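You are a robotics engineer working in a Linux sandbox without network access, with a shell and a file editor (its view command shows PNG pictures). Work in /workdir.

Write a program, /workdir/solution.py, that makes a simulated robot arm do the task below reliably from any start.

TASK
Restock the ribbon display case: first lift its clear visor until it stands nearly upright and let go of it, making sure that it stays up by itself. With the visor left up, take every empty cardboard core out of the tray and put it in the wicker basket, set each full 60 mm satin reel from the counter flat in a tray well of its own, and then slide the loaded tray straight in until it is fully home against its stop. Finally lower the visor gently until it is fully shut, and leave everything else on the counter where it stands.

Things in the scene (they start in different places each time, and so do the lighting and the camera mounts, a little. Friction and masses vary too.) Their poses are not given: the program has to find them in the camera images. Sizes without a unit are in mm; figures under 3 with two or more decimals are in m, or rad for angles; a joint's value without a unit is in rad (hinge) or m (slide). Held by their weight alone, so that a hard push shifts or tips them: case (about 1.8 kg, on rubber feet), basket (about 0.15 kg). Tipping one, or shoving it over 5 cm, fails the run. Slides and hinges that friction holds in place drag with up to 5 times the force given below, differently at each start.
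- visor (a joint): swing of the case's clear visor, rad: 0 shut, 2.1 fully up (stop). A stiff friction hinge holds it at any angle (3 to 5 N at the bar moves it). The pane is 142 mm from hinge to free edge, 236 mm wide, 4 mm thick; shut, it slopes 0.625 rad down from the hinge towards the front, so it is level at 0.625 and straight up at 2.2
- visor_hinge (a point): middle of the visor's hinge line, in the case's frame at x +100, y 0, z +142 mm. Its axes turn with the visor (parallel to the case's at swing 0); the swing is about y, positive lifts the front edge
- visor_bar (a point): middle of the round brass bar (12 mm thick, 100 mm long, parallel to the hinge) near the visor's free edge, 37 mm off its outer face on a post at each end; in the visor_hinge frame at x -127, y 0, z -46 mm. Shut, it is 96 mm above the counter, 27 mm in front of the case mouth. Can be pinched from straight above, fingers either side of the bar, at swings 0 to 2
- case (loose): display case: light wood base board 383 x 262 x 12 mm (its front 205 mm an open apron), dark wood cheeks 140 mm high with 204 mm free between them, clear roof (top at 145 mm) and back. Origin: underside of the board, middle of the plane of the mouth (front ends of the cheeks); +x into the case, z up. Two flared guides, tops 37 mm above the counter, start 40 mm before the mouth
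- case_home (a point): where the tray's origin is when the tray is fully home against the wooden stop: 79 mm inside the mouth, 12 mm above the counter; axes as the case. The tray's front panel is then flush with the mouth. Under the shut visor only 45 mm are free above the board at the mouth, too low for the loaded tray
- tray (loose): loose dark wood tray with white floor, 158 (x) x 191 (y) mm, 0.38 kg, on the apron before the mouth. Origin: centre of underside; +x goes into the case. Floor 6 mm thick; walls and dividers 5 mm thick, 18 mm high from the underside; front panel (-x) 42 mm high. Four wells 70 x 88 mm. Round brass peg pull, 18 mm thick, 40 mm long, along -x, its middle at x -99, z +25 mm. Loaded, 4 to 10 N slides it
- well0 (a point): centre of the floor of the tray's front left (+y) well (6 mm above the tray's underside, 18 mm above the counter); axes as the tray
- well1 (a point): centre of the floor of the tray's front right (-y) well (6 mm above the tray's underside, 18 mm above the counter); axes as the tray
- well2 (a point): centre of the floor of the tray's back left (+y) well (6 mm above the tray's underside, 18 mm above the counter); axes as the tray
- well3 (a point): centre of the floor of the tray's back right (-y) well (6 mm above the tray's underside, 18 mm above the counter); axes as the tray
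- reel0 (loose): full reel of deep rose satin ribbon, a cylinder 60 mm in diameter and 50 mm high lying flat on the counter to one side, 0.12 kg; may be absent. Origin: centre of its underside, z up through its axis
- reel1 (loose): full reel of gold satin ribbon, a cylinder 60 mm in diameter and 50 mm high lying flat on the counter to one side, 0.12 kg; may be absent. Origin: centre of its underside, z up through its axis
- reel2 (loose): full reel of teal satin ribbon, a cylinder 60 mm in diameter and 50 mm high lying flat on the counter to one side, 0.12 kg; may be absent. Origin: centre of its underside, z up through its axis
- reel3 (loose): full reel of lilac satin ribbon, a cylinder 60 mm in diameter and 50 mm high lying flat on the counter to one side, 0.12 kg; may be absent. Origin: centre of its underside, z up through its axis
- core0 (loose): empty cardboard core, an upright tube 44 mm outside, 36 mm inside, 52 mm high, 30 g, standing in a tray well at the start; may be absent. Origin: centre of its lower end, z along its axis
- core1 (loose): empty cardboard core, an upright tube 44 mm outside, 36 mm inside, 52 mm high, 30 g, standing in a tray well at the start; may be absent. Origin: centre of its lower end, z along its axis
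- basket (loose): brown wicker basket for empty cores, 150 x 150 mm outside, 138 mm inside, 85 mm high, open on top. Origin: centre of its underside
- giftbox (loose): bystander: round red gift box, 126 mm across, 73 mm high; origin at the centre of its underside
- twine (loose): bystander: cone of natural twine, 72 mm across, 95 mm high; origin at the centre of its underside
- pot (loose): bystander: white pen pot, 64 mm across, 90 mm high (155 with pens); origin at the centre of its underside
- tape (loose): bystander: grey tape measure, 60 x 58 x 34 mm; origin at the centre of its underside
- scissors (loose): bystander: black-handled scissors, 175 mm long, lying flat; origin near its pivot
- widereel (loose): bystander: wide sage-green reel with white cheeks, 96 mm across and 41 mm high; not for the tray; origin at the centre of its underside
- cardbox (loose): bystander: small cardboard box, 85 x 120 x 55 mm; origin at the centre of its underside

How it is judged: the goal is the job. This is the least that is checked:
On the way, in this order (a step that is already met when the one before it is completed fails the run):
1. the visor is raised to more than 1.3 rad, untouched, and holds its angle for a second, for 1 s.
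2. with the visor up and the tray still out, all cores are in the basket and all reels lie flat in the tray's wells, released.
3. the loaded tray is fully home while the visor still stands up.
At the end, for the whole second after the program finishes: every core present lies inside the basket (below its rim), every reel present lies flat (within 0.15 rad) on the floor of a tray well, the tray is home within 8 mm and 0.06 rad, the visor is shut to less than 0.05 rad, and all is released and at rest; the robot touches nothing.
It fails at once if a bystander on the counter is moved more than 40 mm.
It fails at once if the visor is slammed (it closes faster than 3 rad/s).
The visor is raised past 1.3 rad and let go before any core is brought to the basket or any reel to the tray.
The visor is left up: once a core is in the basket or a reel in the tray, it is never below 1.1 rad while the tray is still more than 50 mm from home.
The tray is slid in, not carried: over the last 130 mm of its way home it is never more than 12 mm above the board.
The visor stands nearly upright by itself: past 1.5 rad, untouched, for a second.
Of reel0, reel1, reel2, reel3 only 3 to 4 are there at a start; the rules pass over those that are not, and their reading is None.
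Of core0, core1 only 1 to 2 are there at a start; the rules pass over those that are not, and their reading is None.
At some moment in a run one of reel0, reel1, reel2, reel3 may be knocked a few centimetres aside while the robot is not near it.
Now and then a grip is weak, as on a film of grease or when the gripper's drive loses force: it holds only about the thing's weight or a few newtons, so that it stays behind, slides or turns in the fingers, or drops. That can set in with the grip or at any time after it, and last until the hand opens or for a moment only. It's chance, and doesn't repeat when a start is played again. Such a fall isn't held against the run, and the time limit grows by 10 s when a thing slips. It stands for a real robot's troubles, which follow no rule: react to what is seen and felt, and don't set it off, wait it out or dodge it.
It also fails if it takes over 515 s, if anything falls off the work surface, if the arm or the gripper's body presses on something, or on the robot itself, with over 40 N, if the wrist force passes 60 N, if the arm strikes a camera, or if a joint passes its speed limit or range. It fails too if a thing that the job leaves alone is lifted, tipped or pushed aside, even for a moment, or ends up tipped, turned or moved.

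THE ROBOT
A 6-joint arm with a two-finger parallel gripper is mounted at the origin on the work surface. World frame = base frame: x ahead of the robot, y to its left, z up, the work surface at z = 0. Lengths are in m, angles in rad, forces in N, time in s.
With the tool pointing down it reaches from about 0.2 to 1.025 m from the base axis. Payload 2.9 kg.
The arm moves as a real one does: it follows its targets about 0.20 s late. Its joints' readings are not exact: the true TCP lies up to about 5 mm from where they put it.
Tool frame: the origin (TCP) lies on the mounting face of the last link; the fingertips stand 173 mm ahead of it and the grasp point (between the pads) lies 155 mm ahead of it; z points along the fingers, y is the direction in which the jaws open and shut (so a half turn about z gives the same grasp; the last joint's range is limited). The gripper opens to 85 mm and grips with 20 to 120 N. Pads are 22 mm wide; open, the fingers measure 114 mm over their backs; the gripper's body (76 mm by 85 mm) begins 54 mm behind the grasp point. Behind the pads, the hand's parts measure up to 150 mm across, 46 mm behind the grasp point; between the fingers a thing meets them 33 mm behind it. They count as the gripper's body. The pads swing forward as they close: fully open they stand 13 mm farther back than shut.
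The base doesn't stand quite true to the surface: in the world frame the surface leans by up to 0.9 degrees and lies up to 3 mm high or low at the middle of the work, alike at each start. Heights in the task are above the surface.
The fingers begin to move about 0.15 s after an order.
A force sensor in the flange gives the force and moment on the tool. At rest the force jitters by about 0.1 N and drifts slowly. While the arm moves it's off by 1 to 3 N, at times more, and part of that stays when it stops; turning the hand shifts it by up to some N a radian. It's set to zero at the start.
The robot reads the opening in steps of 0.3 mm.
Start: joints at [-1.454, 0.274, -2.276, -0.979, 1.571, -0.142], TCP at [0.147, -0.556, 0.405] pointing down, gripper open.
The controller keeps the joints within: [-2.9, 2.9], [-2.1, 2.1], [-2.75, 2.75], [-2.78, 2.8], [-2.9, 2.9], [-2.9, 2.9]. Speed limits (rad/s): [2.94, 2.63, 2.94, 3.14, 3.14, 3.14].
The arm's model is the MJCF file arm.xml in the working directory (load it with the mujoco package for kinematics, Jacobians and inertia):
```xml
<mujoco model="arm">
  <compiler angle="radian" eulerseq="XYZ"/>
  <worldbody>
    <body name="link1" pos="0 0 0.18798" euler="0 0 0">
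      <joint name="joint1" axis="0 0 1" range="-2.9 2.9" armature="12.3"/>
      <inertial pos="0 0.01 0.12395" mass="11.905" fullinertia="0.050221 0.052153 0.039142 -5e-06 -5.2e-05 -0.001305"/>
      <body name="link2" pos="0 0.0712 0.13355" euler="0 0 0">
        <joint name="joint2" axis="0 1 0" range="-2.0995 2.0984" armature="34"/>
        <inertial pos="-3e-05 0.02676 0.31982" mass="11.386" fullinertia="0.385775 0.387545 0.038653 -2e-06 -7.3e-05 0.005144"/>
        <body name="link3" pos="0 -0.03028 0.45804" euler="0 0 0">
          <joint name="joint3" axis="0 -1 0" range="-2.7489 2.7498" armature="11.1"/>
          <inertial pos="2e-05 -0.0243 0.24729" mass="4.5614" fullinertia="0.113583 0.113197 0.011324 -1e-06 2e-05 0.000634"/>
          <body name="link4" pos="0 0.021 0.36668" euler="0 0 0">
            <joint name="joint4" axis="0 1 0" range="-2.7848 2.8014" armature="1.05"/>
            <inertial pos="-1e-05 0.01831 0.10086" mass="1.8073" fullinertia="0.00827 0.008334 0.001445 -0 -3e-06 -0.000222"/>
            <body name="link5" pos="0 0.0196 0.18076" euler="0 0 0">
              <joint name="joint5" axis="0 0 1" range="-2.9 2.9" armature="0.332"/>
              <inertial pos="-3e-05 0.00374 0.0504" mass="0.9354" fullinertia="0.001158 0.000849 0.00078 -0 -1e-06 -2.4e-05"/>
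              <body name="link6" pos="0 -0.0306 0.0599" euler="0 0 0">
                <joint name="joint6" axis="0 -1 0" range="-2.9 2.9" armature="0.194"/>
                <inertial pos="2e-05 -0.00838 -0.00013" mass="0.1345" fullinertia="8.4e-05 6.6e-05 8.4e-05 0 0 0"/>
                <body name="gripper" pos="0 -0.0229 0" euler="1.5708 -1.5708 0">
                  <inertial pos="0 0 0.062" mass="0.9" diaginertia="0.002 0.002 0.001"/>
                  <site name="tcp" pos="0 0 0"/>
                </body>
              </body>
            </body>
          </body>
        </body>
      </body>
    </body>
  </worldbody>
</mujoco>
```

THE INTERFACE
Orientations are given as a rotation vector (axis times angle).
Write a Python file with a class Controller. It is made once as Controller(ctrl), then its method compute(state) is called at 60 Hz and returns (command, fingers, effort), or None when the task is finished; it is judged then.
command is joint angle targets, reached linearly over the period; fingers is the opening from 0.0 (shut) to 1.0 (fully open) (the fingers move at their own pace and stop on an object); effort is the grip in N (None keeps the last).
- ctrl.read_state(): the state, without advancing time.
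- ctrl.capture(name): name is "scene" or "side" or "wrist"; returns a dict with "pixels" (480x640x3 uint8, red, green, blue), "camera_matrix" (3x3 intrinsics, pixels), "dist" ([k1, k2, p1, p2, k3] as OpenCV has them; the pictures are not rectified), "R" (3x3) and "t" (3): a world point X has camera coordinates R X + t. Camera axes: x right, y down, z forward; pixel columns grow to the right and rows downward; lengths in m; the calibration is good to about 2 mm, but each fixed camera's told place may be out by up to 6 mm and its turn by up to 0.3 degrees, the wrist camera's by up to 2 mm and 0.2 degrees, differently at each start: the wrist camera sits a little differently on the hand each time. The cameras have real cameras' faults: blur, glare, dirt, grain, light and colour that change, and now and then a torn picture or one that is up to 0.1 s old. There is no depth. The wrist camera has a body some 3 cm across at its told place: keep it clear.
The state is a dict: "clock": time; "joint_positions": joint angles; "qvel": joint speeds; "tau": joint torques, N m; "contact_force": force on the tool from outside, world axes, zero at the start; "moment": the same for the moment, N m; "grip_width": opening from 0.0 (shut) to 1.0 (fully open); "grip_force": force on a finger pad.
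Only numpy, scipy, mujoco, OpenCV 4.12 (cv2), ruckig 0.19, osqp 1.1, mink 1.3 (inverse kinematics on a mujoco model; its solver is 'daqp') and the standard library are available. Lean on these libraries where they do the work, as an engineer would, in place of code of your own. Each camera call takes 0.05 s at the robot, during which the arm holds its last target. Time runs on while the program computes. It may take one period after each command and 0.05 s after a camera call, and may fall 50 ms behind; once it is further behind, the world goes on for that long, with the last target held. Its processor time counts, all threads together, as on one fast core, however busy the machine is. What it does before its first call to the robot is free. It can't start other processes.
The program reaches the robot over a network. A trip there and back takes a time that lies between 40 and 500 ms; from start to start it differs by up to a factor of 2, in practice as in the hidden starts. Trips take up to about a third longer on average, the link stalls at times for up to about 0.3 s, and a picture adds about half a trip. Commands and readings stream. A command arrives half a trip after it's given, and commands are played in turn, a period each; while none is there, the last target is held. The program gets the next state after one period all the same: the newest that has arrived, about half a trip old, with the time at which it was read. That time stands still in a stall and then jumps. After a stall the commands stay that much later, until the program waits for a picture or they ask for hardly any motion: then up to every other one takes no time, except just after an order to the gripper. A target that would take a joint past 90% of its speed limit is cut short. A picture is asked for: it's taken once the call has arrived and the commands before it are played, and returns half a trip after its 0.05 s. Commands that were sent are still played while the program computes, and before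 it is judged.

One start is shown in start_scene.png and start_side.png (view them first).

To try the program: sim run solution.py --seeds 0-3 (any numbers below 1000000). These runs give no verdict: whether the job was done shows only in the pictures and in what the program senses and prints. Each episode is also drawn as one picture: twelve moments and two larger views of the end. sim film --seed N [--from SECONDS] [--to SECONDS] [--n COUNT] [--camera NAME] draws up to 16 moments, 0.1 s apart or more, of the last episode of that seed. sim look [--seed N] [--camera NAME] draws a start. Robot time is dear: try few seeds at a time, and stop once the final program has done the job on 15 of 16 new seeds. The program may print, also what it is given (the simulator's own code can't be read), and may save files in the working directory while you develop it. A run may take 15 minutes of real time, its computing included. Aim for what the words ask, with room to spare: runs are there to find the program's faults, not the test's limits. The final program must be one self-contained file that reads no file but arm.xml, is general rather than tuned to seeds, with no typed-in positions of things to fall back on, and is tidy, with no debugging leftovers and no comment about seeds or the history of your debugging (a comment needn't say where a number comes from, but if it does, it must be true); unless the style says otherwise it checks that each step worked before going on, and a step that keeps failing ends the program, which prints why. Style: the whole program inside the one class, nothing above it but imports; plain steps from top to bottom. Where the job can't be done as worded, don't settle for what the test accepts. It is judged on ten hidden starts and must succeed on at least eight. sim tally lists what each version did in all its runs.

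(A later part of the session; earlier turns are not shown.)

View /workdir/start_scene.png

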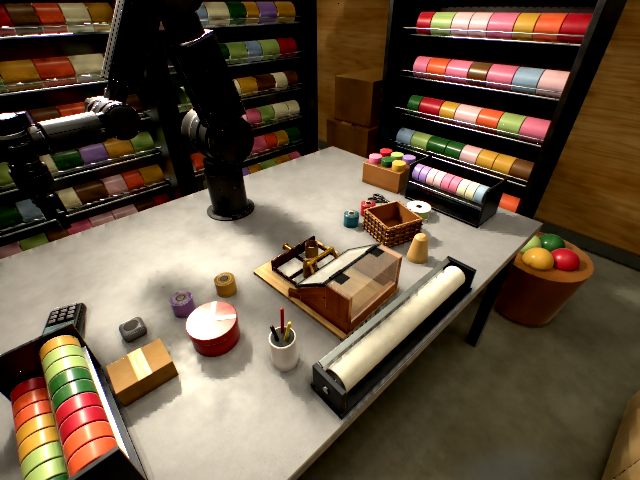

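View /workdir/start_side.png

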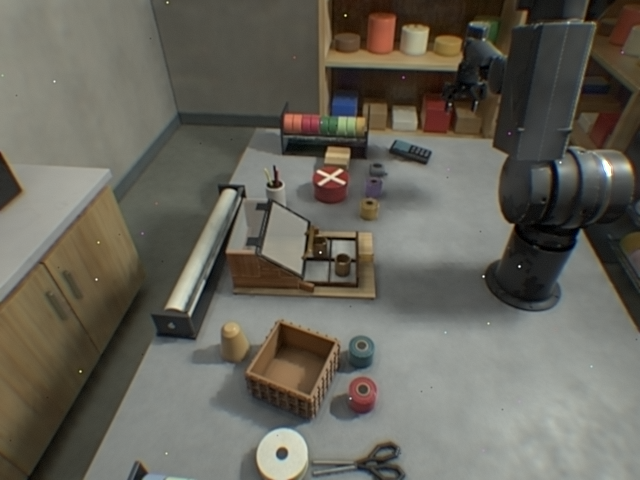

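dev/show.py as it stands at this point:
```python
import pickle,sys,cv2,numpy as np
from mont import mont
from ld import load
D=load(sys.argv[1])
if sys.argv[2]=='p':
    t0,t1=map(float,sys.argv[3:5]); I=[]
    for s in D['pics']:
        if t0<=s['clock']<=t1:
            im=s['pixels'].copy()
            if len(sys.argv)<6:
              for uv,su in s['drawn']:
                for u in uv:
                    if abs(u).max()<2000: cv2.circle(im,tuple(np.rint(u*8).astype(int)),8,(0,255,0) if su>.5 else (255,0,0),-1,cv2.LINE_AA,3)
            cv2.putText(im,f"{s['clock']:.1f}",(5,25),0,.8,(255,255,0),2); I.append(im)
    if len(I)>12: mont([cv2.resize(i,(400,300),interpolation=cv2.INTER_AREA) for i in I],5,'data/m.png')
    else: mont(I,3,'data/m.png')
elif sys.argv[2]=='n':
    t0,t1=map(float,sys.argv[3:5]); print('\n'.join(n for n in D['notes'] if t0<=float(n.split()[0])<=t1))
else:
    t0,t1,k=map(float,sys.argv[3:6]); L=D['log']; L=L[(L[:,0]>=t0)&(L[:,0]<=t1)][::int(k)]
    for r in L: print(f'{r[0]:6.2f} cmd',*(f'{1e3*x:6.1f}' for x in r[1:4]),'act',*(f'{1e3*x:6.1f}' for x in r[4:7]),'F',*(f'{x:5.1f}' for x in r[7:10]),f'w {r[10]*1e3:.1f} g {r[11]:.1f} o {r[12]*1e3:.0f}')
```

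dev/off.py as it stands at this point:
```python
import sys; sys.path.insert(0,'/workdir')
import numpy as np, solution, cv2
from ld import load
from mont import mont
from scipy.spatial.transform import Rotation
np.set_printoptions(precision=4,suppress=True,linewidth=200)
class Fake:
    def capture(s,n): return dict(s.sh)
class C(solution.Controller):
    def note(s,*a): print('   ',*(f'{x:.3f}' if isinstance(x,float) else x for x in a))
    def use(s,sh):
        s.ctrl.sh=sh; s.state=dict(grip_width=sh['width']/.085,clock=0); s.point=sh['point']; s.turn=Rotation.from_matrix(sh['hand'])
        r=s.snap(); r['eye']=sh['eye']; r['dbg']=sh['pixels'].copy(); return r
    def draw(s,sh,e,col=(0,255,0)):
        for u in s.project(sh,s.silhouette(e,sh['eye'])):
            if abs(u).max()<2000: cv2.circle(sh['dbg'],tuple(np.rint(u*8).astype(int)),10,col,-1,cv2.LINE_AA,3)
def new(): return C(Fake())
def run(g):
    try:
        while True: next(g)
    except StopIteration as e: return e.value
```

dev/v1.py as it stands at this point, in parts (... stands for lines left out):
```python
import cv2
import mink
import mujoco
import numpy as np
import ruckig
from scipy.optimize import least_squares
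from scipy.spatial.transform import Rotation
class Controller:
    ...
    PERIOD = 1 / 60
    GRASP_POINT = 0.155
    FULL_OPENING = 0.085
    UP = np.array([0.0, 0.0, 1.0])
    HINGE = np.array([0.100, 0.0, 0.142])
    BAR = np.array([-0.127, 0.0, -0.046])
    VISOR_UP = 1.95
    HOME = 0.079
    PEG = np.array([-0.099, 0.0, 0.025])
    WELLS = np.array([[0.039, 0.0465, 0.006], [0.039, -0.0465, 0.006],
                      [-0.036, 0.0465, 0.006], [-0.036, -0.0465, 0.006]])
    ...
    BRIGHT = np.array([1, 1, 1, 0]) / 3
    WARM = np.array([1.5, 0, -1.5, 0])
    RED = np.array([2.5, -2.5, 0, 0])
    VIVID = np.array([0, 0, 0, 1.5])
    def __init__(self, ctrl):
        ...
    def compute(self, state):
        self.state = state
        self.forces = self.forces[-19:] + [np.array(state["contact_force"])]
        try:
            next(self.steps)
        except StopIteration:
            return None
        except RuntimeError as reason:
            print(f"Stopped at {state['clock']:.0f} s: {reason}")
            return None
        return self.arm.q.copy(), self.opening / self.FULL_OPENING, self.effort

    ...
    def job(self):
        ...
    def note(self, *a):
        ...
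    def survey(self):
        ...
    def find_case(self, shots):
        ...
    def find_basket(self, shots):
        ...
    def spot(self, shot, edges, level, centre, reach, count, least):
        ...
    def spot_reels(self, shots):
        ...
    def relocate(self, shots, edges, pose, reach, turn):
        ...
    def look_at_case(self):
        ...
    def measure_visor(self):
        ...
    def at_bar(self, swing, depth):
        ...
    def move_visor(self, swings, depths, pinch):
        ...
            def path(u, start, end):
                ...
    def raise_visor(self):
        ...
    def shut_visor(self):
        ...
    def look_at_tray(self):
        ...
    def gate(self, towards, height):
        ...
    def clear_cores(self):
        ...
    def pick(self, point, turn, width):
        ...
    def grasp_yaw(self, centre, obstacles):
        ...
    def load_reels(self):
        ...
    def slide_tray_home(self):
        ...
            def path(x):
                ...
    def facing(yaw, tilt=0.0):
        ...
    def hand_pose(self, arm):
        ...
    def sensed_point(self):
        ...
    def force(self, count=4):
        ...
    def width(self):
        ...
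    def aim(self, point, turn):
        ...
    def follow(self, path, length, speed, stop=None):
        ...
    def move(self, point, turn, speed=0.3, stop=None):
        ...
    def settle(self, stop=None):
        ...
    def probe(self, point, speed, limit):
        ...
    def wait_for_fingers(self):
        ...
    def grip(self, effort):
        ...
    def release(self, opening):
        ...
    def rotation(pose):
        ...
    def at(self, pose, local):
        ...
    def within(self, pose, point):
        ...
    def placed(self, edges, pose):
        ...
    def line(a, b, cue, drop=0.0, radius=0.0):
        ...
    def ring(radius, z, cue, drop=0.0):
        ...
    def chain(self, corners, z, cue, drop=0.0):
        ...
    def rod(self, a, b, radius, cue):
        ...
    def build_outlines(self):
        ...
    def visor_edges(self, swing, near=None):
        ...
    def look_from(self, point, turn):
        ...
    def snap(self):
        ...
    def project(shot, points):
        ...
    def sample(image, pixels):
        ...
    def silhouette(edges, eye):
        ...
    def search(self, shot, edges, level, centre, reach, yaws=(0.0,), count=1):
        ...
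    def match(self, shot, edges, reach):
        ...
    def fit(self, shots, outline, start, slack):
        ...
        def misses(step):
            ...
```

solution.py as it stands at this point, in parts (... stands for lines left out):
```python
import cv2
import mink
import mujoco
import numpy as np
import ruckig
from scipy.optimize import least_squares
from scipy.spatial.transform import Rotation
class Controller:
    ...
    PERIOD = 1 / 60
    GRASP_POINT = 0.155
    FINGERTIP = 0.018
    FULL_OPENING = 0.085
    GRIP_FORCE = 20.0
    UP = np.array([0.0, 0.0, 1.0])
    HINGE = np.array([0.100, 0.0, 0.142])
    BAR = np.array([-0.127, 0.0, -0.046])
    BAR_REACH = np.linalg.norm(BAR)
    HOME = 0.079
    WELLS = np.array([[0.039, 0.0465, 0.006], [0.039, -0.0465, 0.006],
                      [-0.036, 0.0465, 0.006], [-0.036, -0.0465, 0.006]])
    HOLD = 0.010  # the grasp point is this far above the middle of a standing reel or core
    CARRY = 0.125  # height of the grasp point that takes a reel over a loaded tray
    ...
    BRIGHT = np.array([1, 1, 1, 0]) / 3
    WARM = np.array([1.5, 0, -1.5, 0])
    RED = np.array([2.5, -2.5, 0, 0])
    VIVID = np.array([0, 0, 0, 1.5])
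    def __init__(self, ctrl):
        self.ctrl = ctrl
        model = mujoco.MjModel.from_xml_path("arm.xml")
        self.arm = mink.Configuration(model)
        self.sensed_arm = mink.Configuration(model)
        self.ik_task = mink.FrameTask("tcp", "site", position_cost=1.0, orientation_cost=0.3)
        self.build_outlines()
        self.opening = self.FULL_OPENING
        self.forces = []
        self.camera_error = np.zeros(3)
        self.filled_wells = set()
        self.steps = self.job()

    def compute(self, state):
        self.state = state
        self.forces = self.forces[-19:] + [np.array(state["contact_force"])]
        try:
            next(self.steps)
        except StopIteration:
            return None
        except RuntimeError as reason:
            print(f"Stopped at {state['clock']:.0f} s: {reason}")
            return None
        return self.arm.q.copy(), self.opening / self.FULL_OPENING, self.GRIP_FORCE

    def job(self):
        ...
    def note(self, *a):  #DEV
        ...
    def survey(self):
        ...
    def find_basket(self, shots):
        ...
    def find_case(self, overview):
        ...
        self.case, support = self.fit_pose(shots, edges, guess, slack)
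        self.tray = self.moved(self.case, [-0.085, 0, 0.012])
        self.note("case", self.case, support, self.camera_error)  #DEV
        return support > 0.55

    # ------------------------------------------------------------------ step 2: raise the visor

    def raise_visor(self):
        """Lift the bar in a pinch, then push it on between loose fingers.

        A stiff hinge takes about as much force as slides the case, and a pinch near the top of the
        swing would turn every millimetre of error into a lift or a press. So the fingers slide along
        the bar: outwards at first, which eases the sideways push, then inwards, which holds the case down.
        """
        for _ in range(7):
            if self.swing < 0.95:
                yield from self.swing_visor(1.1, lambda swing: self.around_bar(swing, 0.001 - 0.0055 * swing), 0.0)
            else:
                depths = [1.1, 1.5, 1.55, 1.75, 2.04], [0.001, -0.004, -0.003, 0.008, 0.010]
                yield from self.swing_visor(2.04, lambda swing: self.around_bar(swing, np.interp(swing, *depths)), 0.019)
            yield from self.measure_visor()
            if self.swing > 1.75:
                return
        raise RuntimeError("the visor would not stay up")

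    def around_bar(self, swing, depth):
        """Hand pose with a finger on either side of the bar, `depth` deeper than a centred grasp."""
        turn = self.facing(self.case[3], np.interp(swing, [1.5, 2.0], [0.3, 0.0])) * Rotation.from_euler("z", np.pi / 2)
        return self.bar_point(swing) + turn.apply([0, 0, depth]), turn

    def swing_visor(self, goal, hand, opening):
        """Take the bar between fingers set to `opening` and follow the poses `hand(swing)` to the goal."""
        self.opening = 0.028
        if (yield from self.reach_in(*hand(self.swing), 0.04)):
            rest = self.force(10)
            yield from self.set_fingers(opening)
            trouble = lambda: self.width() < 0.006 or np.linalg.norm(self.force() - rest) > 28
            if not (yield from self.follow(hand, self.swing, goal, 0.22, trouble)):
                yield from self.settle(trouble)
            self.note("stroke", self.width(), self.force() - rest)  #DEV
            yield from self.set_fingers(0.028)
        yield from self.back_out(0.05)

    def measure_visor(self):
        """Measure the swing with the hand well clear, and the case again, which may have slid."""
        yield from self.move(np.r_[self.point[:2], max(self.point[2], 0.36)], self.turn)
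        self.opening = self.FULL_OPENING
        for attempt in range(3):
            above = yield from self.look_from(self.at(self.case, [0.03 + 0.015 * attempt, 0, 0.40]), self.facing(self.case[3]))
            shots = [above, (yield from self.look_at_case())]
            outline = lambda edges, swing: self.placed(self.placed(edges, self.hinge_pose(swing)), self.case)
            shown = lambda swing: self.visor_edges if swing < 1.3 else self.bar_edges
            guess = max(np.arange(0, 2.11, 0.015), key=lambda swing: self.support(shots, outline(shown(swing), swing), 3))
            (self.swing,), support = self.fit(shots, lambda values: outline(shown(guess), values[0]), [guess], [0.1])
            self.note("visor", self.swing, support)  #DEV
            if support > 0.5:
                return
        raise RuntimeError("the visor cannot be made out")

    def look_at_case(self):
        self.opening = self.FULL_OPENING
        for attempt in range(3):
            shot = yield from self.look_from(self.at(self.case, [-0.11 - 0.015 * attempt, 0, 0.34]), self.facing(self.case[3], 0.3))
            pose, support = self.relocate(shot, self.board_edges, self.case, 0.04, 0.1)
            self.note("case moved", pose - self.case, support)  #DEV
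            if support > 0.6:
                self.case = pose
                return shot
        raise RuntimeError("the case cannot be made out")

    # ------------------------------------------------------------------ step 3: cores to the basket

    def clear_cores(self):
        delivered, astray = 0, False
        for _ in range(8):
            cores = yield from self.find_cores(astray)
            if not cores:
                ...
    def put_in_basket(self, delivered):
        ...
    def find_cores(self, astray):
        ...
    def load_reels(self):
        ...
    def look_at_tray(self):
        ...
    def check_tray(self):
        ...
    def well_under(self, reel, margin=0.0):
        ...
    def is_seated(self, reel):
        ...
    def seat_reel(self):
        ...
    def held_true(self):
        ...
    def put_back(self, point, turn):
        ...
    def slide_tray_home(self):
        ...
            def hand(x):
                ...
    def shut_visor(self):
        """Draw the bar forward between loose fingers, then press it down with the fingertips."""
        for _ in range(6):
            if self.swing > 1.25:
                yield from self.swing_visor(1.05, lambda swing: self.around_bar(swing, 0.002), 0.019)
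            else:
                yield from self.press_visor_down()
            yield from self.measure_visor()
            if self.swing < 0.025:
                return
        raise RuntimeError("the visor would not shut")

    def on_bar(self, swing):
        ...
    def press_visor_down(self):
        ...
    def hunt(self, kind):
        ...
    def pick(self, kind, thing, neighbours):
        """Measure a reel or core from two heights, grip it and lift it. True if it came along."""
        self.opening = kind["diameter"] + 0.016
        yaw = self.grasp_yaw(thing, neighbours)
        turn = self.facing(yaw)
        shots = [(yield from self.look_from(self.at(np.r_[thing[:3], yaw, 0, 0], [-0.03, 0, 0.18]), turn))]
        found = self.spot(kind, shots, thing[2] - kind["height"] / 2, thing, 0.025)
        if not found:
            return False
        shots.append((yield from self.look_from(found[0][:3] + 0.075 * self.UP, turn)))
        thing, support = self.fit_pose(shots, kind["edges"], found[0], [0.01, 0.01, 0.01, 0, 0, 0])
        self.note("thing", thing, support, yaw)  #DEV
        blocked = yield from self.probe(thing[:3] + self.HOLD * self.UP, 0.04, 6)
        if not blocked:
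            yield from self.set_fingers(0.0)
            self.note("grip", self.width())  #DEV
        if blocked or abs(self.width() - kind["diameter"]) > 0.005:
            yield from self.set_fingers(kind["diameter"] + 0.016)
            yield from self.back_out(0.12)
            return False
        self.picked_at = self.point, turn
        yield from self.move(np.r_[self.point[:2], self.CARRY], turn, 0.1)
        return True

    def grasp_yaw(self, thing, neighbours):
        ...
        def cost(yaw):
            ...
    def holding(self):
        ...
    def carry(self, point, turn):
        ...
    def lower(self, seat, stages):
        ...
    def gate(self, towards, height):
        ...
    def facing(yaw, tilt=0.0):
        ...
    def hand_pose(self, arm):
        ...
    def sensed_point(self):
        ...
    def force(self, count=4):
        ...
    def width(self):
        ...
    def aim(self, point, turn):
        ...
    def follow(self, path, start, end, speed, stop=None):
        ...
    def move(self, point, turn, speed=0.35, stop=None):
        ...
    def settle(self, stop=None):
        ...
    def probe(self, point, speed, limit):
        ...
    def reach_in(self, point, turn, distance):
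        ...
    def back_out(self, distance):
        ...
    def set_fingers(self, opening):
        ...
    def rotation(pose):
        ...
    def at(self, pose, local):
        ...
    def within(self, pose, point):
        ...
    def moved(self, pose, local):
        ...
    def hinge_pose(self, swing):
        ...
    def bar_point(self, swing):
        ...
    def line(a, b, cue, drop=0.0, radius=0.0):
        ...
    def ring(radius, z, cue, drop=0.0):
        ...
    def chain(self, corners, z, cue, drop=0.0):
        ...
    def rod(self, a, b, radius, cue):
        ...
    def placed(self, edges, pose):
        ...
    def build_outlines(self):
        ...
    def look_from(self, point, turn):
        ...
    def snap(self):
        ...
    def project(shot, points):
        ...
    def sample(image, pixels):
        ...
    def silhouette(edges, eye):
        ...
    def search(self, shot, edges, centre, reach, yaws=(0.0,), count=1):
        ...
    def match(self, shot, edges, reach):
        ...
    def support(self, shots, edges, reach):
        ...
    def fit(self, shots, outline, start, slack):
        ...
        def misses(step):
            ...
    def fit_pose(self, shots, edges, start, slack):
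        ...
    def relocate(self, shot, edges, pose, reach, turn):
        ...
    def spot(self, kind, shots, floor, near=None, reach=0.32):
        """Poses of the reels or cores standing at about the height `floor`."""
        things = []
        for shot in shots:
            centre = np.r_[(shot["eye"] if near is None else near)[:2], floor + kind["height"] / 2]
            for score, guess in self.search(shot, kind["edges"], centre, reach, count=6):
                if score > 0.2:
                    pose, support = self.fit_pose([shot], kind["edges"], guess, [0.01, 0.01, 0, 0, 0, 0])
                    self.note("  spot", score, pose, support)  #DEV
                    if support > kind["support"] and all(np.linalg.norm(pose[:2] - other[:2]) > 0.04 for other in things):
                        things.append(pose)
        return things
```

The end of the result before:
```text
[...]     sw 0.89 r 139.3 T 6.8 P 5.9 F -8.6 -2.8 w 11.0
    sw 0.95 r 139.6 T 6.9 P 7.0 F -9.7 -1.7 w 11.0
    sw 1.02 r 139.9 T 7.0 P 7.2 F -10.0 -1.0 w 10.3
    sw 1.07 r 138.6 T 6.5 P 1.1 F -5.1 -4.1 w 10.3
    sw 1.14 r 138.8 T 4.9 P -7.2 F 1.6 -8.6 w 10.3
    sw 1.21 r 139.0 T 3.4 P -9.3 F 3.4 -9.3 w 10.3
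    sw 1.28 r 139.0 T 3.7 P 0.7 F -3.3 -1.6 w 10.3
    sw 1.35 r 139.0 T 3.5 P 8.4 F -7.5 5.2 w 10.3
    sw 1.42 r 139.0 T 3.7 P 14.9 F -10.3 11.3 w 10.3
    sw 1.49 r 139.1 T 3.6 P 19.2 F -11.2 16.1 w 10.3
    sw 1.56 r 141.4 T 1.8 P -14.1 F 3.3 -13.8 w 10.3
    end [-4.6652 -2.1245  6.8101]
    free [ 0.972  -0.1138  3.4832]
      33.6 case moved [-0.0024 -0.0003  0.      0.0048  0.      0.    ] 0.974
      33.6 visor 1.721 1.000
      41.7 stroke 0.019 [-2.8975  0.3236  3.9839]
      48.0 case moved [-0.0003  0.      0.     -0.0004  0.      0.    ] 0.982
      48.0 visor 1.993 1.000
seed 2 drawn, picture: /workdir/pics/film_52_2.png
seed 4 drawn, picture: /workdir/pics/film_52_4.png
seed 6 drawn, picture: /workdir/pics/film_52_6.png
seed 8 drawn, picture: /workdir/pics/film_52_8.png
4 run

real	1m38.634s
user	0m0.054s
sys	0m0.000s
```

```bash
cd /workdir; python dev/show.py 28385 l 24 28 8; python - <<'E'
s=open('solution.py').read()
def rep(a,b,new):
    global s
    i=s.index(a); j=s.index(b,i); s=s[:i]+new+s[j:]
rep('    def raise_visor','    def measure_visor','''    def raise_visor(self):
        for _ in range(6):
            if self.swing < 1.58:
                yield from self.lift_bar()
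            else:
                yield from self.push_bar(2.02, lambda way: (np.interp(way, [0, 0.12, 0.35], [-0.002, 0.006, 0.009]), -0.1))
            yield from self.measure_visor()
            if self.swing > 1.8:
                return
        raise RuntimeError("the visor would not stay up")

    def lift_bar(self):
        """Pinch the bar and lift it most of the way.

        A stiff hinge takes about as much force as slides the case. So where the force turns sideways
        the hand grips harder and turns a little faster than the visor: the pads' friction then helps.
        Until then the bar rolls towards the fingertips, and the hand draws back to match.
        """
        start, lead = self.swing, 1.05

        def hand(swing):
            depth = 0.001 - 0.006 * (min(swing, lead) - min(start, lead))
            return self.around_bar(swing, depth, np.interp(swing, [lead, 1.2, 1.7], [0.55, 0.33, -0.22]))

        self.opening = 0.028
        point, turn = hand(start)
        if (yield from self.reach_in(point + turn.apply([0, 0, 0.004]), turn, 0.04)):
            # The joints stick when they reverse: let that happen before the bar is held.
            yield from self.move(point, turn, 0.03)
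            yield from self.settle()
            rest = self.force(10)
            yield from self.set_fingers(0.0)

            def trouble():
                self.effort = 35.0 if self.turn.approx_equal(hand(0)[1], atol=0.01) is False else self.GRIP_FORCE
                return self.width() < 0.006 or np.linalg.norm(self.force() - rest) > 28

            if not (yield from self.follow(hand, start, 1.7, 0.2, trouble)):
                yield from self.settle(trouble)
            self.note("stroke", self.width(), self.force() - rest)  #DEV
            self.effort = self.GRIP_FORCE
            yield from self.set_fingers(0.028)
        yield from self.back_out(0.05)

    def push_bar(self, goal, depth_and_tilt):
        """Swing the bar between loose fingers, which cannot lift or crush the case near the top of the arc."""
        start = self.swing
        hand = lambda swing: self.around_bar(swing, *depth_and_tilt(abs(swing - start)))
        self.opening = 0.028
        if (yield from self.reach_in(*hand(start), 0.04)):
            rest = self.force(10)
            yield from self.set_fingers(0.018)
            blocked = lambda: np.linalg.norm(self.force() - rest) > 30
            if not (yield from self.follow(hand, start, goal, 0.22, blocked)):
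                yield from self.settle(blocked)
            self.note("stroke", self.width(), self.force() - rest)  #DEV
            yield from self.set_fingers(0.028)
        yield from self.back_out(0.05)

    def around_bar(self, swing, depth, tilt):
        """Hand pose with a finger on either side of the bar, `depth` deeper than a centred grasp."""
        turn = self.facing(self.case[3], tilt) * Rotation.from_euler("z", np.pi / 2)
        return self.bar_point(swing) + turn.apply([0, 0, depth]), turn

''')
s=s.replace('''            def trouble():
                self.effort = 35.0 if self.turn.approx_equal(hand(0)[1], atol=0.01) is False else self.GRIP_FORCE
                return self.width() < 0.006 or np.linalg.norm(self.force() - rest) > 28

            if not (yield from self.follow(hand, start, 1.7, 0.2, trouble)):
                yield from self.settle(trouble)
''','''            trouble = lambda: self.width() < 0.006 or np.linalg.norm(self.force() - rest) > 28
            if not (yield from self.follow(hand, start, max(start, lead), 0.22, trouble)):
                self.effort = 35.0
                if not (yield from self.follow(hand, max(start, lead), 1.7, 0.2, trouble)):
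                    yield from self.settle(trouble)
''').replace("yield from self.set_fingers(0.0)\n\n            trouble","yield from self.set_fingers(0.0)\n            trouble")
s=s.replace("yield from self.swing_visor(1.05, lambda swing: self.around_bar(swing, 0.002), 0.019)","yield from self.push_bar(1.05, lambda way: (0.002, min(0.3, 0.1 + 0.5 * way)))")
s=s.replace("        self.opening = self.FULL_OPENING\n        self.forces","        self.opening, self.effort = self.FULL_OPENING, self.GRIP_FORCE\n        self.forces")
s=s.replace("self.opening / self.FULL_OPENING, self.GRIP_FORCE","self.opening / self.FULL_OPENING, self.effort")
s=s.replace('''                    self.note("  spot", score, pose, support)  #DEV
                    if support > kind["support"] and all(''','''                    rings = [self.support([shot], ring, 2.5) for ring in np.split(self.placed(kind["edges"], pose), 2)]
                    self.note("  spot", score, pose, support, *rings)  #DEV
                    if support > kind["support"] and min(rings) > 0.3 and all(''')
open('solution.py','w').write(s)
E
cat > dev/t7.py <<'E'
from off import *
import glob
R={'reel':[], 'core':[]}
for n in (5611,5616,5614,5617,15346,15347,15348,15349):
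    s=new(); P=load(n)['pics']
    for p in P:
        if p['width']<.062 or p['point'][2]<.15: continue
        sh=s.use(p)
        for k in R:
            s.note=lambda *a: R[k].append((n,p['clock'],a[1],a[3],a[4],a[5],*a[2][:2]))
            s.spot(getattr(s,k),[sh],.005)
import pickle; pickle.dump(R,open('data/R.pkl','wb'))
for k in R:
    A=np.array(R[k]); print(k,np.histogram(A[:,3],np.arange(0,1.05,.05))[0])
    for r in A[(A[:,3]>(.48 if k=='reel' else .42))&(A[:,3]<(.72 if k=='reel' else .6))][:70]: print('%d %.1f sc %.2f su %.2f rings %.2f %.2f at %.3f %.3f'%tuple(r))
E
python dev/t7.py
```

```text
 24.00 cmd  657.1  -16.9  252.1 act  643.1  -16.0  240.2 F   1.9  -1.8 -12.5 w 10.3 g 34.9 o 0
 24.13 cmd  660.3  -17.4  254.0 act  645.8  -16.3  242.4 F  -2.5  -2.2  -7.3 w 10.3 g 35.5 o 0
 24.27 cmd  663.5  -17.8  255.8 act  648.7  -16.7  244.7 F  -4.7  -2.7  -5.2 w 10.3 g 35.8 o 0
 24.40 cmd  666.8  -18.3  257.6 act  651.7  -17.2  247.0 F  -5.6  -0.9  -3.2 w 10.3 g 35.9 o 0
 24.53 cmd  670.1  -18.7  259.2 act  654.9  -17.7  249.3 F  -8.0  -1.7  -0.2 w 10.3 g 36.2 o 0
 24.67 cmd  673.4  -19.2  260.8 act  658.1  -18.1  251.4 F  -9.5  -1.1   2.6 w 10.3 g 36.5 o 0
 24.80 cmd  676.8  -19.7  262.3 act  661.4  -18.6  253.5 F -10.5  -1.5   5.6 w 10.3 g 36.8 o 0
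 24.93 cmd  680.2  -20.2  263.7 act  664.8  -19.1  255.5 F -12.0  -2.2   7.8 w 10.3 g 37.0 o 0
 25.07 cmd  683.6  -20.7  265.0 act  668.2  -19.6  257.4 F -12.0  -1.9   9.7 w 10.3 g 37.2 o 0
 25.20 cmd  687.1  -21.1  266.2 act  671.7  -20.2  259.2 F -12.5  -1.4  12.1 w 10.3 g 37.3 o 0
 25.33 cmd  690.6  -21.6  267.3 act  675.2  -20.7  261.0 F -12.8  -2.2  13.5 w 10.3 g 37.5 o 0
 25.47 cmd  694.1  -22.1  268.3 act  678.7  -21.2  262.6 F -11.5  -2.4  11.0 w 10.3 g 37.1 o 0
 25.60 cmd  697.7  -22.6  269.2 act  681.4  -21.6  264.2 F   0.0  -2.7 -12.3 w 10.3 g 34.8 o 0
 25.73 cmd  701.3  -23.1  270.0 act  684.0  -21.6  266.8 F   0.7   1.3 -16.9 w 10.3 g 34.5 o 0
 25.87 cmd  704.8  -23.7  270.7 act  687.6  -21.9  270.4 F   0.4   0.6 -16.7 w 10.3 g 34.5 o 0
 26.00 cmd  705.7  -23.8  270.9 act  691.1  -22.5  271.5 F  -0.4   1.1 -16.1 w 10.3 g 34.4 o 0
 26.13 cmd  705.7  -23.8  270.9 act  694.6  -22.9  272.2 F  -0.2   1.2 -16.6 w 10.3 g 34.4 o 0
 26.27 cmd  705.7  -23.8  270.9 act  698.2  -23.4  273.0 F  -0.1   0.7 -16.9 w 10.3 g 34.4 o 0
 26.40 cmd  705.7  -23.8  270.9 act  702.2  -23.9  274.3 F  -1.5   0.7 -17.1 w 10.3 g 34.4 o 0
 26.53 cmd  705.7  -23.8  270.9 act  704.5  -24.2  273.8 F   2.9   0.7 -13.0 w 10.3 g 34.9 o 0
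 26.67 cmd  705.7  -23.8  270.9 act  705.1  -23.9  272.3 F   1.2   0.5  -5.0 w 10.3 g 35.6 o 0
 26.80 cmd  705.7  -23.8  270.9 act  705.6  -23.9  272.3 F  -5.4   0.1   2.0 w 10.3 g 36.1 o 0
 26.93 cmd  705.7  -23.8  270.9 act  705.9  -24.0  272.3 F  -6.2   0.0   4.6 w 10.3 g 36.3 o 0
 27.07 cmd  705.7  -23.8  270.9 act  705.9  -24.0  272.3 F  -6.1  -0.1   4.5 w 10.3 g 36.3 o 0
 27.20 cmd  705.7  -23.8  270.9 act  705.9  -24.0  272.3 F  -6.1  -0.3   4.2 w 10.3 g 36.3 o 0
 27.33 cmd  705.7  -23.8  270.9 act  705.9  -24.0  272.3 F  -6.0  -0.0   4.3 w 10.3 g 36.3 o 28
 27.47 cmd  705.7  -23.8  270.9 act  705.9  -24.0  272.3 F  -6.2  -0.2   4.4 w 10.3 g 36.3 o 28
 27.60 cmd  705.7  -23.8  270.9 act  705.9  -24.0  272.3 F  -6.1   0.0   4.5 w 10.3 g 36.3 o 28
 27.73 cmd  705.7  -23.8  270.9 act  705.9  -24.0  272.3 F  -5.0  -0.0   1.3 w 11.0 g 19.9 o 28
 27.87 cmd  705.7  -23.8  270.9 act  706.0  -23.9  272.3 F  -0.4   2.2   1.4 w 27.6 g 0.0 o 28
 28.00 cmd  705.7  -23.8  270.9 act  705.9  -23.9  271.6 F  -0.5   2.0   1.1 w 27.9 g 0.0 o 28
reel [  0  11  76 163 277 245 168  94  84  31  52   6  20  29  11   7  15  28  32 113]
5611 6.2 sc 0.37 su 0.50 rings 0.57 0.42 at 0.598 -0.015
5611 13.6 sc 0.52 su 0.63 rings 0.72 0.53 at 0.594 -0.021
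5611 42.5 sc 0.43 su 0.52 rings 0.38 0.66 at 0.509 0.037
5611 66.1 sc 0.44 su 0.50 rings 0.57 0.42 at 0.602 -0.027
5611 251.8 sc 0.40 su 0.70 rings 1.00 0.35 at 0.740 0.107
5611 251.8 sc 0.35 su 0.70 rings 0.99 0.35 at 0.758 0.013
5611 269.4 sc 0.39 su 0.69 rings 0.79 0.58 at 0.667 0.094
5611 269.4 sc 0.37 su 0.70 rings 1.00 0.35 at 0.742 0.107
5611 269.4 sc 0.35 su 0.71 rings 1.00 0.36 at 0.759 0.014
5611 272.2 sc 0.30 su 0.63 rings 0.81 0.46 at 0.671 0.095
5611 300.0 sc 0.39 su 0.69 rings 1.00 0.33 at 0.743 0.109
5611 300.0 sc 0.36 su 0.61 rings 0.75 0.47 at 0.669 0.096
5611 300.0 sc 0.36 su 0.72 rings 1.00 0.38 at 0.760 0.016
5611 302.9 sc 0.37 su 0.67 rings 0.84 0.51 at 0.672 0.097
5616 13.6 sc 0.50 su 0.56 rings 0.56 0.57 at 0.570 -0.047
5616 65.8 sc 0.40 su 0.49 rings 0.59 0.38 at 0.590 -0.056
5616 223.9 sc 0.36 su 0.59 rings 0.76 0.41 at 0.679 -0.064
5616 241.7 sc 0.36 su 0.51 rings 0.70 0.33 at 0.679 -0.064
5616 259.1 sc 0.35 su 0.52 rings 0.71 0.33 at 0.680 -0.064
5616 276.5 sc 0.36 su 0.54 rings 0.70 0.37 at 0.682 -0.065
5616 294.2 sc 0.35 su 0.55 rings 0.73 0.38 at 0.683 -0.066
5616 297.1 sc 0.31 su 0.53 rings 0.74 0.31 at 0.687 -0.066
5616 323.6 sc 0.35 su 0.61 rings 0.78 0.44 at 0.683 -0.066
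5616 326.5 sc 0.36 su 0.62 rings 0.85 0.39 at 0.687 -0.066
5614 9.7 sc 0.35 su 0.50 rings 1.00 0.00 at 0.570 0.540
5614 13.7 sc 0.36 su 0.54 rings 0.56 0.51 at 0.504 0.010
5614 16.9 sc 0.46 su 0.59 rings 0.68 0.49 at 0.500 0.010
5614 16.9 sc 0.37 su 0.50 rings 0.56 0.45 at 0.562 -0.063
5614 65.8 sc 0.53 su 0.63 rings 0.70 0.56 at 0.567 -0.063
5614 65.8 sc 0.47 su 0.50 rings 0.64 0.35 at 0.501 0.013
5614 71.6 sc 0.45 su 0.52 rings 0.57 0.47 at 0.501 0.009
5614 71.6 sc 0.41 su 0.52 rings 0.58 0.47 at 0.564 -0.064
5614 94.3 sc 0.41 su 0.54 rings 0.57 0.50 at 0.564 -0.064
5614 226.2 sc 0.35 su 0.52 rings 0.48 0.57 at 0.658 -0.057
5614 250.0 sc 0.43 su 0.61 rings 0.50 0.72 at 0.658 -0.057
5614 267.7 sc 0.44 su 0.63 rings 0.55 0.72 at 0.659 -0.056
5614 267.7 sc 0.29 su 0.54 rings 0.72 0.33 at 0.733 0.043
5614 270.5 sc 0.37 su 0.57 rings 0.56 0.58 at 0.665 -0.055
5614 298.6 sc 0.27 su 0.53 rings 0.70 0.33 at 0.734 0.045
5617 2.7 sc 0.27 su 0.49 rings 0.72 0.18 at 0.579 -0.049
5617 5.7 sc 0.36 su 0.48 rings 0.59 0.37 at 0.581 -0.057
5617 8.7 sc 0.37 su 0.50 rings 1.00 0.00 at 0.557 0.553
5617 15.2 sc 0.36 su 0.56 rings 0.60 0.51 at 0.581 -0.044
5617 17.9 sc 0.42 su 0.48 rings 0.55 0.41 at 0.535 0.043
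5617 207.1 sc 0.39 su 0.62 rings 0.52 0.72 at 0.668 -0.064
5617 257.3 sc 0.44 su 0.65 rings 0.54 0.76 at 0.668 -0.063
5617 260.2 sc 0.43 su 0.63 rings 0.54 0.72 at 0.672 -0.063
15346 4.9 sc 0.35 su 0.49 rings 0.58 0.41 at 0.590 -0.019
15346 7.7 sc 0.36 su 0.50 rings 1.00 0.00 at 0.572 0.534
15346 11.9 sc 0.45 su 0.54 rings 0.67 0.41 at 0.587 -0.019
15346 14.7 sc 0.45 su 0.49 rings 0.52 0.46 at 0.522 0.087
15346 14.7 sc 0.38 su 0.52 rings 0.54 0.50 at 0.584 -0.018
15346 37.1 sc 0.39 su 0.52 rings 0.57 0.47 at 0.576 -0.027
15346 54.3 sc 0.51 su 0.55 rings 0.60 0.49 at 0.597 -0.023
15346 56.6 sc 0.38 su 0.51 rings 0.55 0.47 at 0.587 -0.026
15346 111.9 sc 0.34 su 0.67 rings 1.00 0.00 at 0.570 0.532
15346 114.2 sc 0.38 su 0.71 rings 0.71 0.72 at 0.413 0.388
15346 138.9 sc 0.36 su 0.65 rings 1.00 0.00 at 0.570 0.532
15346 166.7 sc 0.36 su 0.65 rings 1.00 0.00 at 0.570 0.532
15346 169.4 sc 0.36 su 0.50 rings 1.00 0.00 at 0.580 0.545
15346 175.6 sc 0.36 su 0.65 rings 1.00 0.00 at 0.570 0.532
15346 178.2 sc 0.36 su 0.50 rings 1.00 0.00 at 0.580 0.545
15346 184.4 sc 0.36 su 0.67 rings 1.00 0.00 at 0.570 0.532
15346 187.0 sc 0.36 su 0.50 rings 1.00 0.00 at 0.580 0.545
15346 193.2 sc 0.36 su 0.67 rings 1.00 0.00 at 0.570 0.532
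15346 195.9 sc 0.36 su 0.50 rings 1.00 0.00 at 0.580 0.545
15346 202.1 sc 0.36 su 0.65 rings 1.00 0.00 at 0.570 0.532
15346 204.9 sc 0.36 su 0.50 rings 1.00 0.00 at 0.580 0.545
15346 211.0 sc 0.36 su 0.67 rings 1.00 0.00 at 0.570 0.532
15346 213.7 sc 0.36 su 0.50 rings 1.00 0.00 at 0.580 0.544
core [  0  13  70 187 285 282 215  94  33  39  34  16   8   8   3   8  17  27  23  36]
5611 2.7 sc 0.35 su 0.47 rings 0.39 0.55 at 0.445 -0.256
5611 2.7 sc 0.33 su 0.50 rings 1.00 0.00 at 0.422 -0.503
5611 6.2 sc 0.32 su 0.46 rings 0.52 0.41 at 0.451 -0.002
5611 9.7 sc 0.28 su 0.45 rings 0.64 0.24 at 0.507 0.068
5611 42.5 sc 0.35 su 0.46 rings 0.65 0.27 at 0.593 -0.026
5611 120.2 sc 0.32 su 0.54 rings 0.65 0.44 at 0.440 -0.260
5611 145.1 sc 0.28 su 0.51 rings 0.58 0.44 at 0.581 0.074
5611 169.9 sc 0.28 su 0.48 rings 0.49 0.46 at 0.581 0.074
5611 199.7 sc 0.30 su 0.51 rings 0.54 0.47 at 0.581 0.074
5616 2.7 sc 0.31 su 0.52 rings 1.00 0.00 at 0.401 -0.524
5616 2.7 sc 0.23 su 0.51 rings 0.44 0.59 at 0.429 -0.270
5616 6.1 sc 0.27 su 0.43 rings 0.42 0.44 at 0.443 0.011
5616 9.6 sc 0.34 su 0.52 rings 0.51 0.53 at 0.427 0.285
5616 96.9 sc 0.22 su 0.44 rings 0.43 0.45 at 0.434 -0.275
5616 147.5 sc 0.28 su 0.49 rings 0.53 0.45 at 0.592 -0.054
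5616 172.4 sc 0.29 su 0.55 rings 0.64 0.46 at 0.592 -0.054
5614 2.7 sc 0.37 su 0.51 rings 1.00 0.01 at 0.424 -0.513
5614 2.7 sc 0.35 su 0.48 rings 0.43 0.53 at 0.621 -0.347
5614 2.7 sc 0.34 su 0.44 rings 0.44 0.44 at 0.615 -0.396
5614 6.2 sc 0.31 su 0.47 rings 0.70 0.23 at 0.569 0.078
5614 9.7 sc 0.40 su 0.49 rings 0.46 0.52 at 0.427 0.384
5614 148.8 sc 0.27 su 0.48 rings 0.32 0.65 at 0.415 0.384
5614 174.8 sc 0.37 su 0.56 rings 0.71 0.41 at 0.425 0.387
5614 301.5 sc 0.26 su 0.42 rings 0.28 0.57 at 0.665 -0.054
5617 2.7 sc 0.35 su 0.50 rings 1.00 0.00 at 0.417 -0.500
5617 5.7 sc 0.34 su 0.43 rings 0.53 0.32 at 0.583 -0.108
5617 8.7 sc 0.38 su 0.50 rings 0.43 0.57 at 0.423 0.279
5617 8.7 sc 0.31 su 0.51 rings 0.75 0.24 at 0.528 0.067
5617 39.5 sc 0.42 su 0.54 rings 0.75 0.32 at 0.577 -0.053
5617 133.8 sc 0.25 su 0.45 rings 0.46 0.43 at 0.411 0.376
5617 155.2 sc 0.39 su 0.52 rings 0.64 0.40 at 0.580 -0.059
5617 179.9 sc 0.40 su 0.56 rings 0.68 0.44 at 0.580 -0.059
5617 257.3 sc 0.31 su 0.47 rings 0.52 0.41 at 0.602 -0.049
5617 257.3 sc 0.29 su 0.48 rings 0.67 0.28 at 0.614 0.027
5617 257.3 sc 0.26 su 0.47 rings 0.67 0.27 at 0.608 -0.017
15346 2.1 sc 0.35 su 0.42 rings 0.43 0.41 at 0.627 -0.380
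15346 2.1 sc 0.29 su 0.49 rings 0.97 0.00 at 0.401 -0.498
15346 4.9 sc 0.27 su 0.60 rings 0.63 0.56 at 0.461 0.026
15346 4.9 sc 0.26 su 0.46 rings 0.61 0.31 at 0.620 0.132
15346 7.7 sc 0.30 su 0.53 rings 0.46 0.60 at 0.403 0.280
15346 11.9 sc 0.23 su 0.45 rings 0.37 0.53 at 0.594 -0.062
15346 111.9 sc 0.44 su 0.54 rings 0.95 0.13 at 0.547 0.371
15346 111.9 sc 0.33 su 0.44 rings 0.37 0.51 at 0.412 0.282
15346 114.2 sc 0.34 su 0.57 rings 0.67 0.48 at 0.410 0.276
15346 136.0 sc 0.29 su 0.59 rings 0.63 0.56 at 0.612 0.069
15346 138.9 sc 0.42 su 0.54 rings 0.95 0.12 at 0.547 0.370
15346 163.7 sc 0.30 su 0.59 rings 0.63 0.55 at 0.612 0.069
15346 166.7 sc 0.42 su 0.55 rings 0.95 0.14 at 0.547 0.370
15346 169.4 sc 0.24 su 0.48 rings 1.00 0.06 at 0.554 0.376
15346 172.6 sc 0.31 su 0.60 rings 0.64 0.56 at 0.612 0.069
15346 175.6 sc 0.42 su 0.55 rings 0.95 0.15 at 0.547 0.371
15346 178.2 sc 0.24 su 0.50 rings 1.00 0.09 at 0.554 0.376
15346 181.4 sc 0.31 su 0.60 rings 0.63 0.56 at 0.612 0.069
15346 184.4 sc 0.42 su 0.56 rings 0.95 0.16 at 0.547 0.371
15346 187.0 sc 0.24 su 0.49 rings 1.00 0.07 at 0.554 0.376
15346 190.2 sc 0.31 su 0.60 rings 0.63 0.56 at 0.612 0.069
15346 193.2 sc 0.42 su 0.55 rings 0.95 0.15 at 0.548 0.370
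15346 195.9 sc 0.24 su 0.50 rings 1.00 0.09 at 0.554 0.376
15346 199.1 sc 0.31 su 0.60 rings 0.63 0.57 at 0.612 0.069
15346 202.1 sc 0.43 su 0.54 rings 0.95 0.13 at 0.548 0.371
15346 204.9 sc 0.24 su 0.49 rings 1.00 0.08 at 0.554 0.376
15346 208.1 sc 0.31 su 0.60 rings 0.63 0.56 at 0.612 0.069
15346 211.0 sc 0.42 su 0.55 rings 0.95 0.15 at 0.547 0.371
15346 216.9 sc 0.31 su 0.60 rings 0.63 0.57 at 0.612 0.069
15346 219.9 sc 0.42 su 0.55 rings 0.95 0.15 at 0.547 0.371
15346 228.9 sc 0.42 su 0.53 rings 0.95 0.11 at 0.547 0.371
15347 2.1 sc 0.31 su 0.50 rings 1.00 0.00 at 0.407 -0.516
15347 7.6 sc 0.33 su 0.43 rings 0.73 0.12 at 0.584 0.151
15347 89.1 sc 0.23 su 0.42 rings 0.29 0.56 at 0.425 0.272
15347 182.1 sc 0.32 su 0.50 rings 1.00 0.00 at 0.407 -0.513
```

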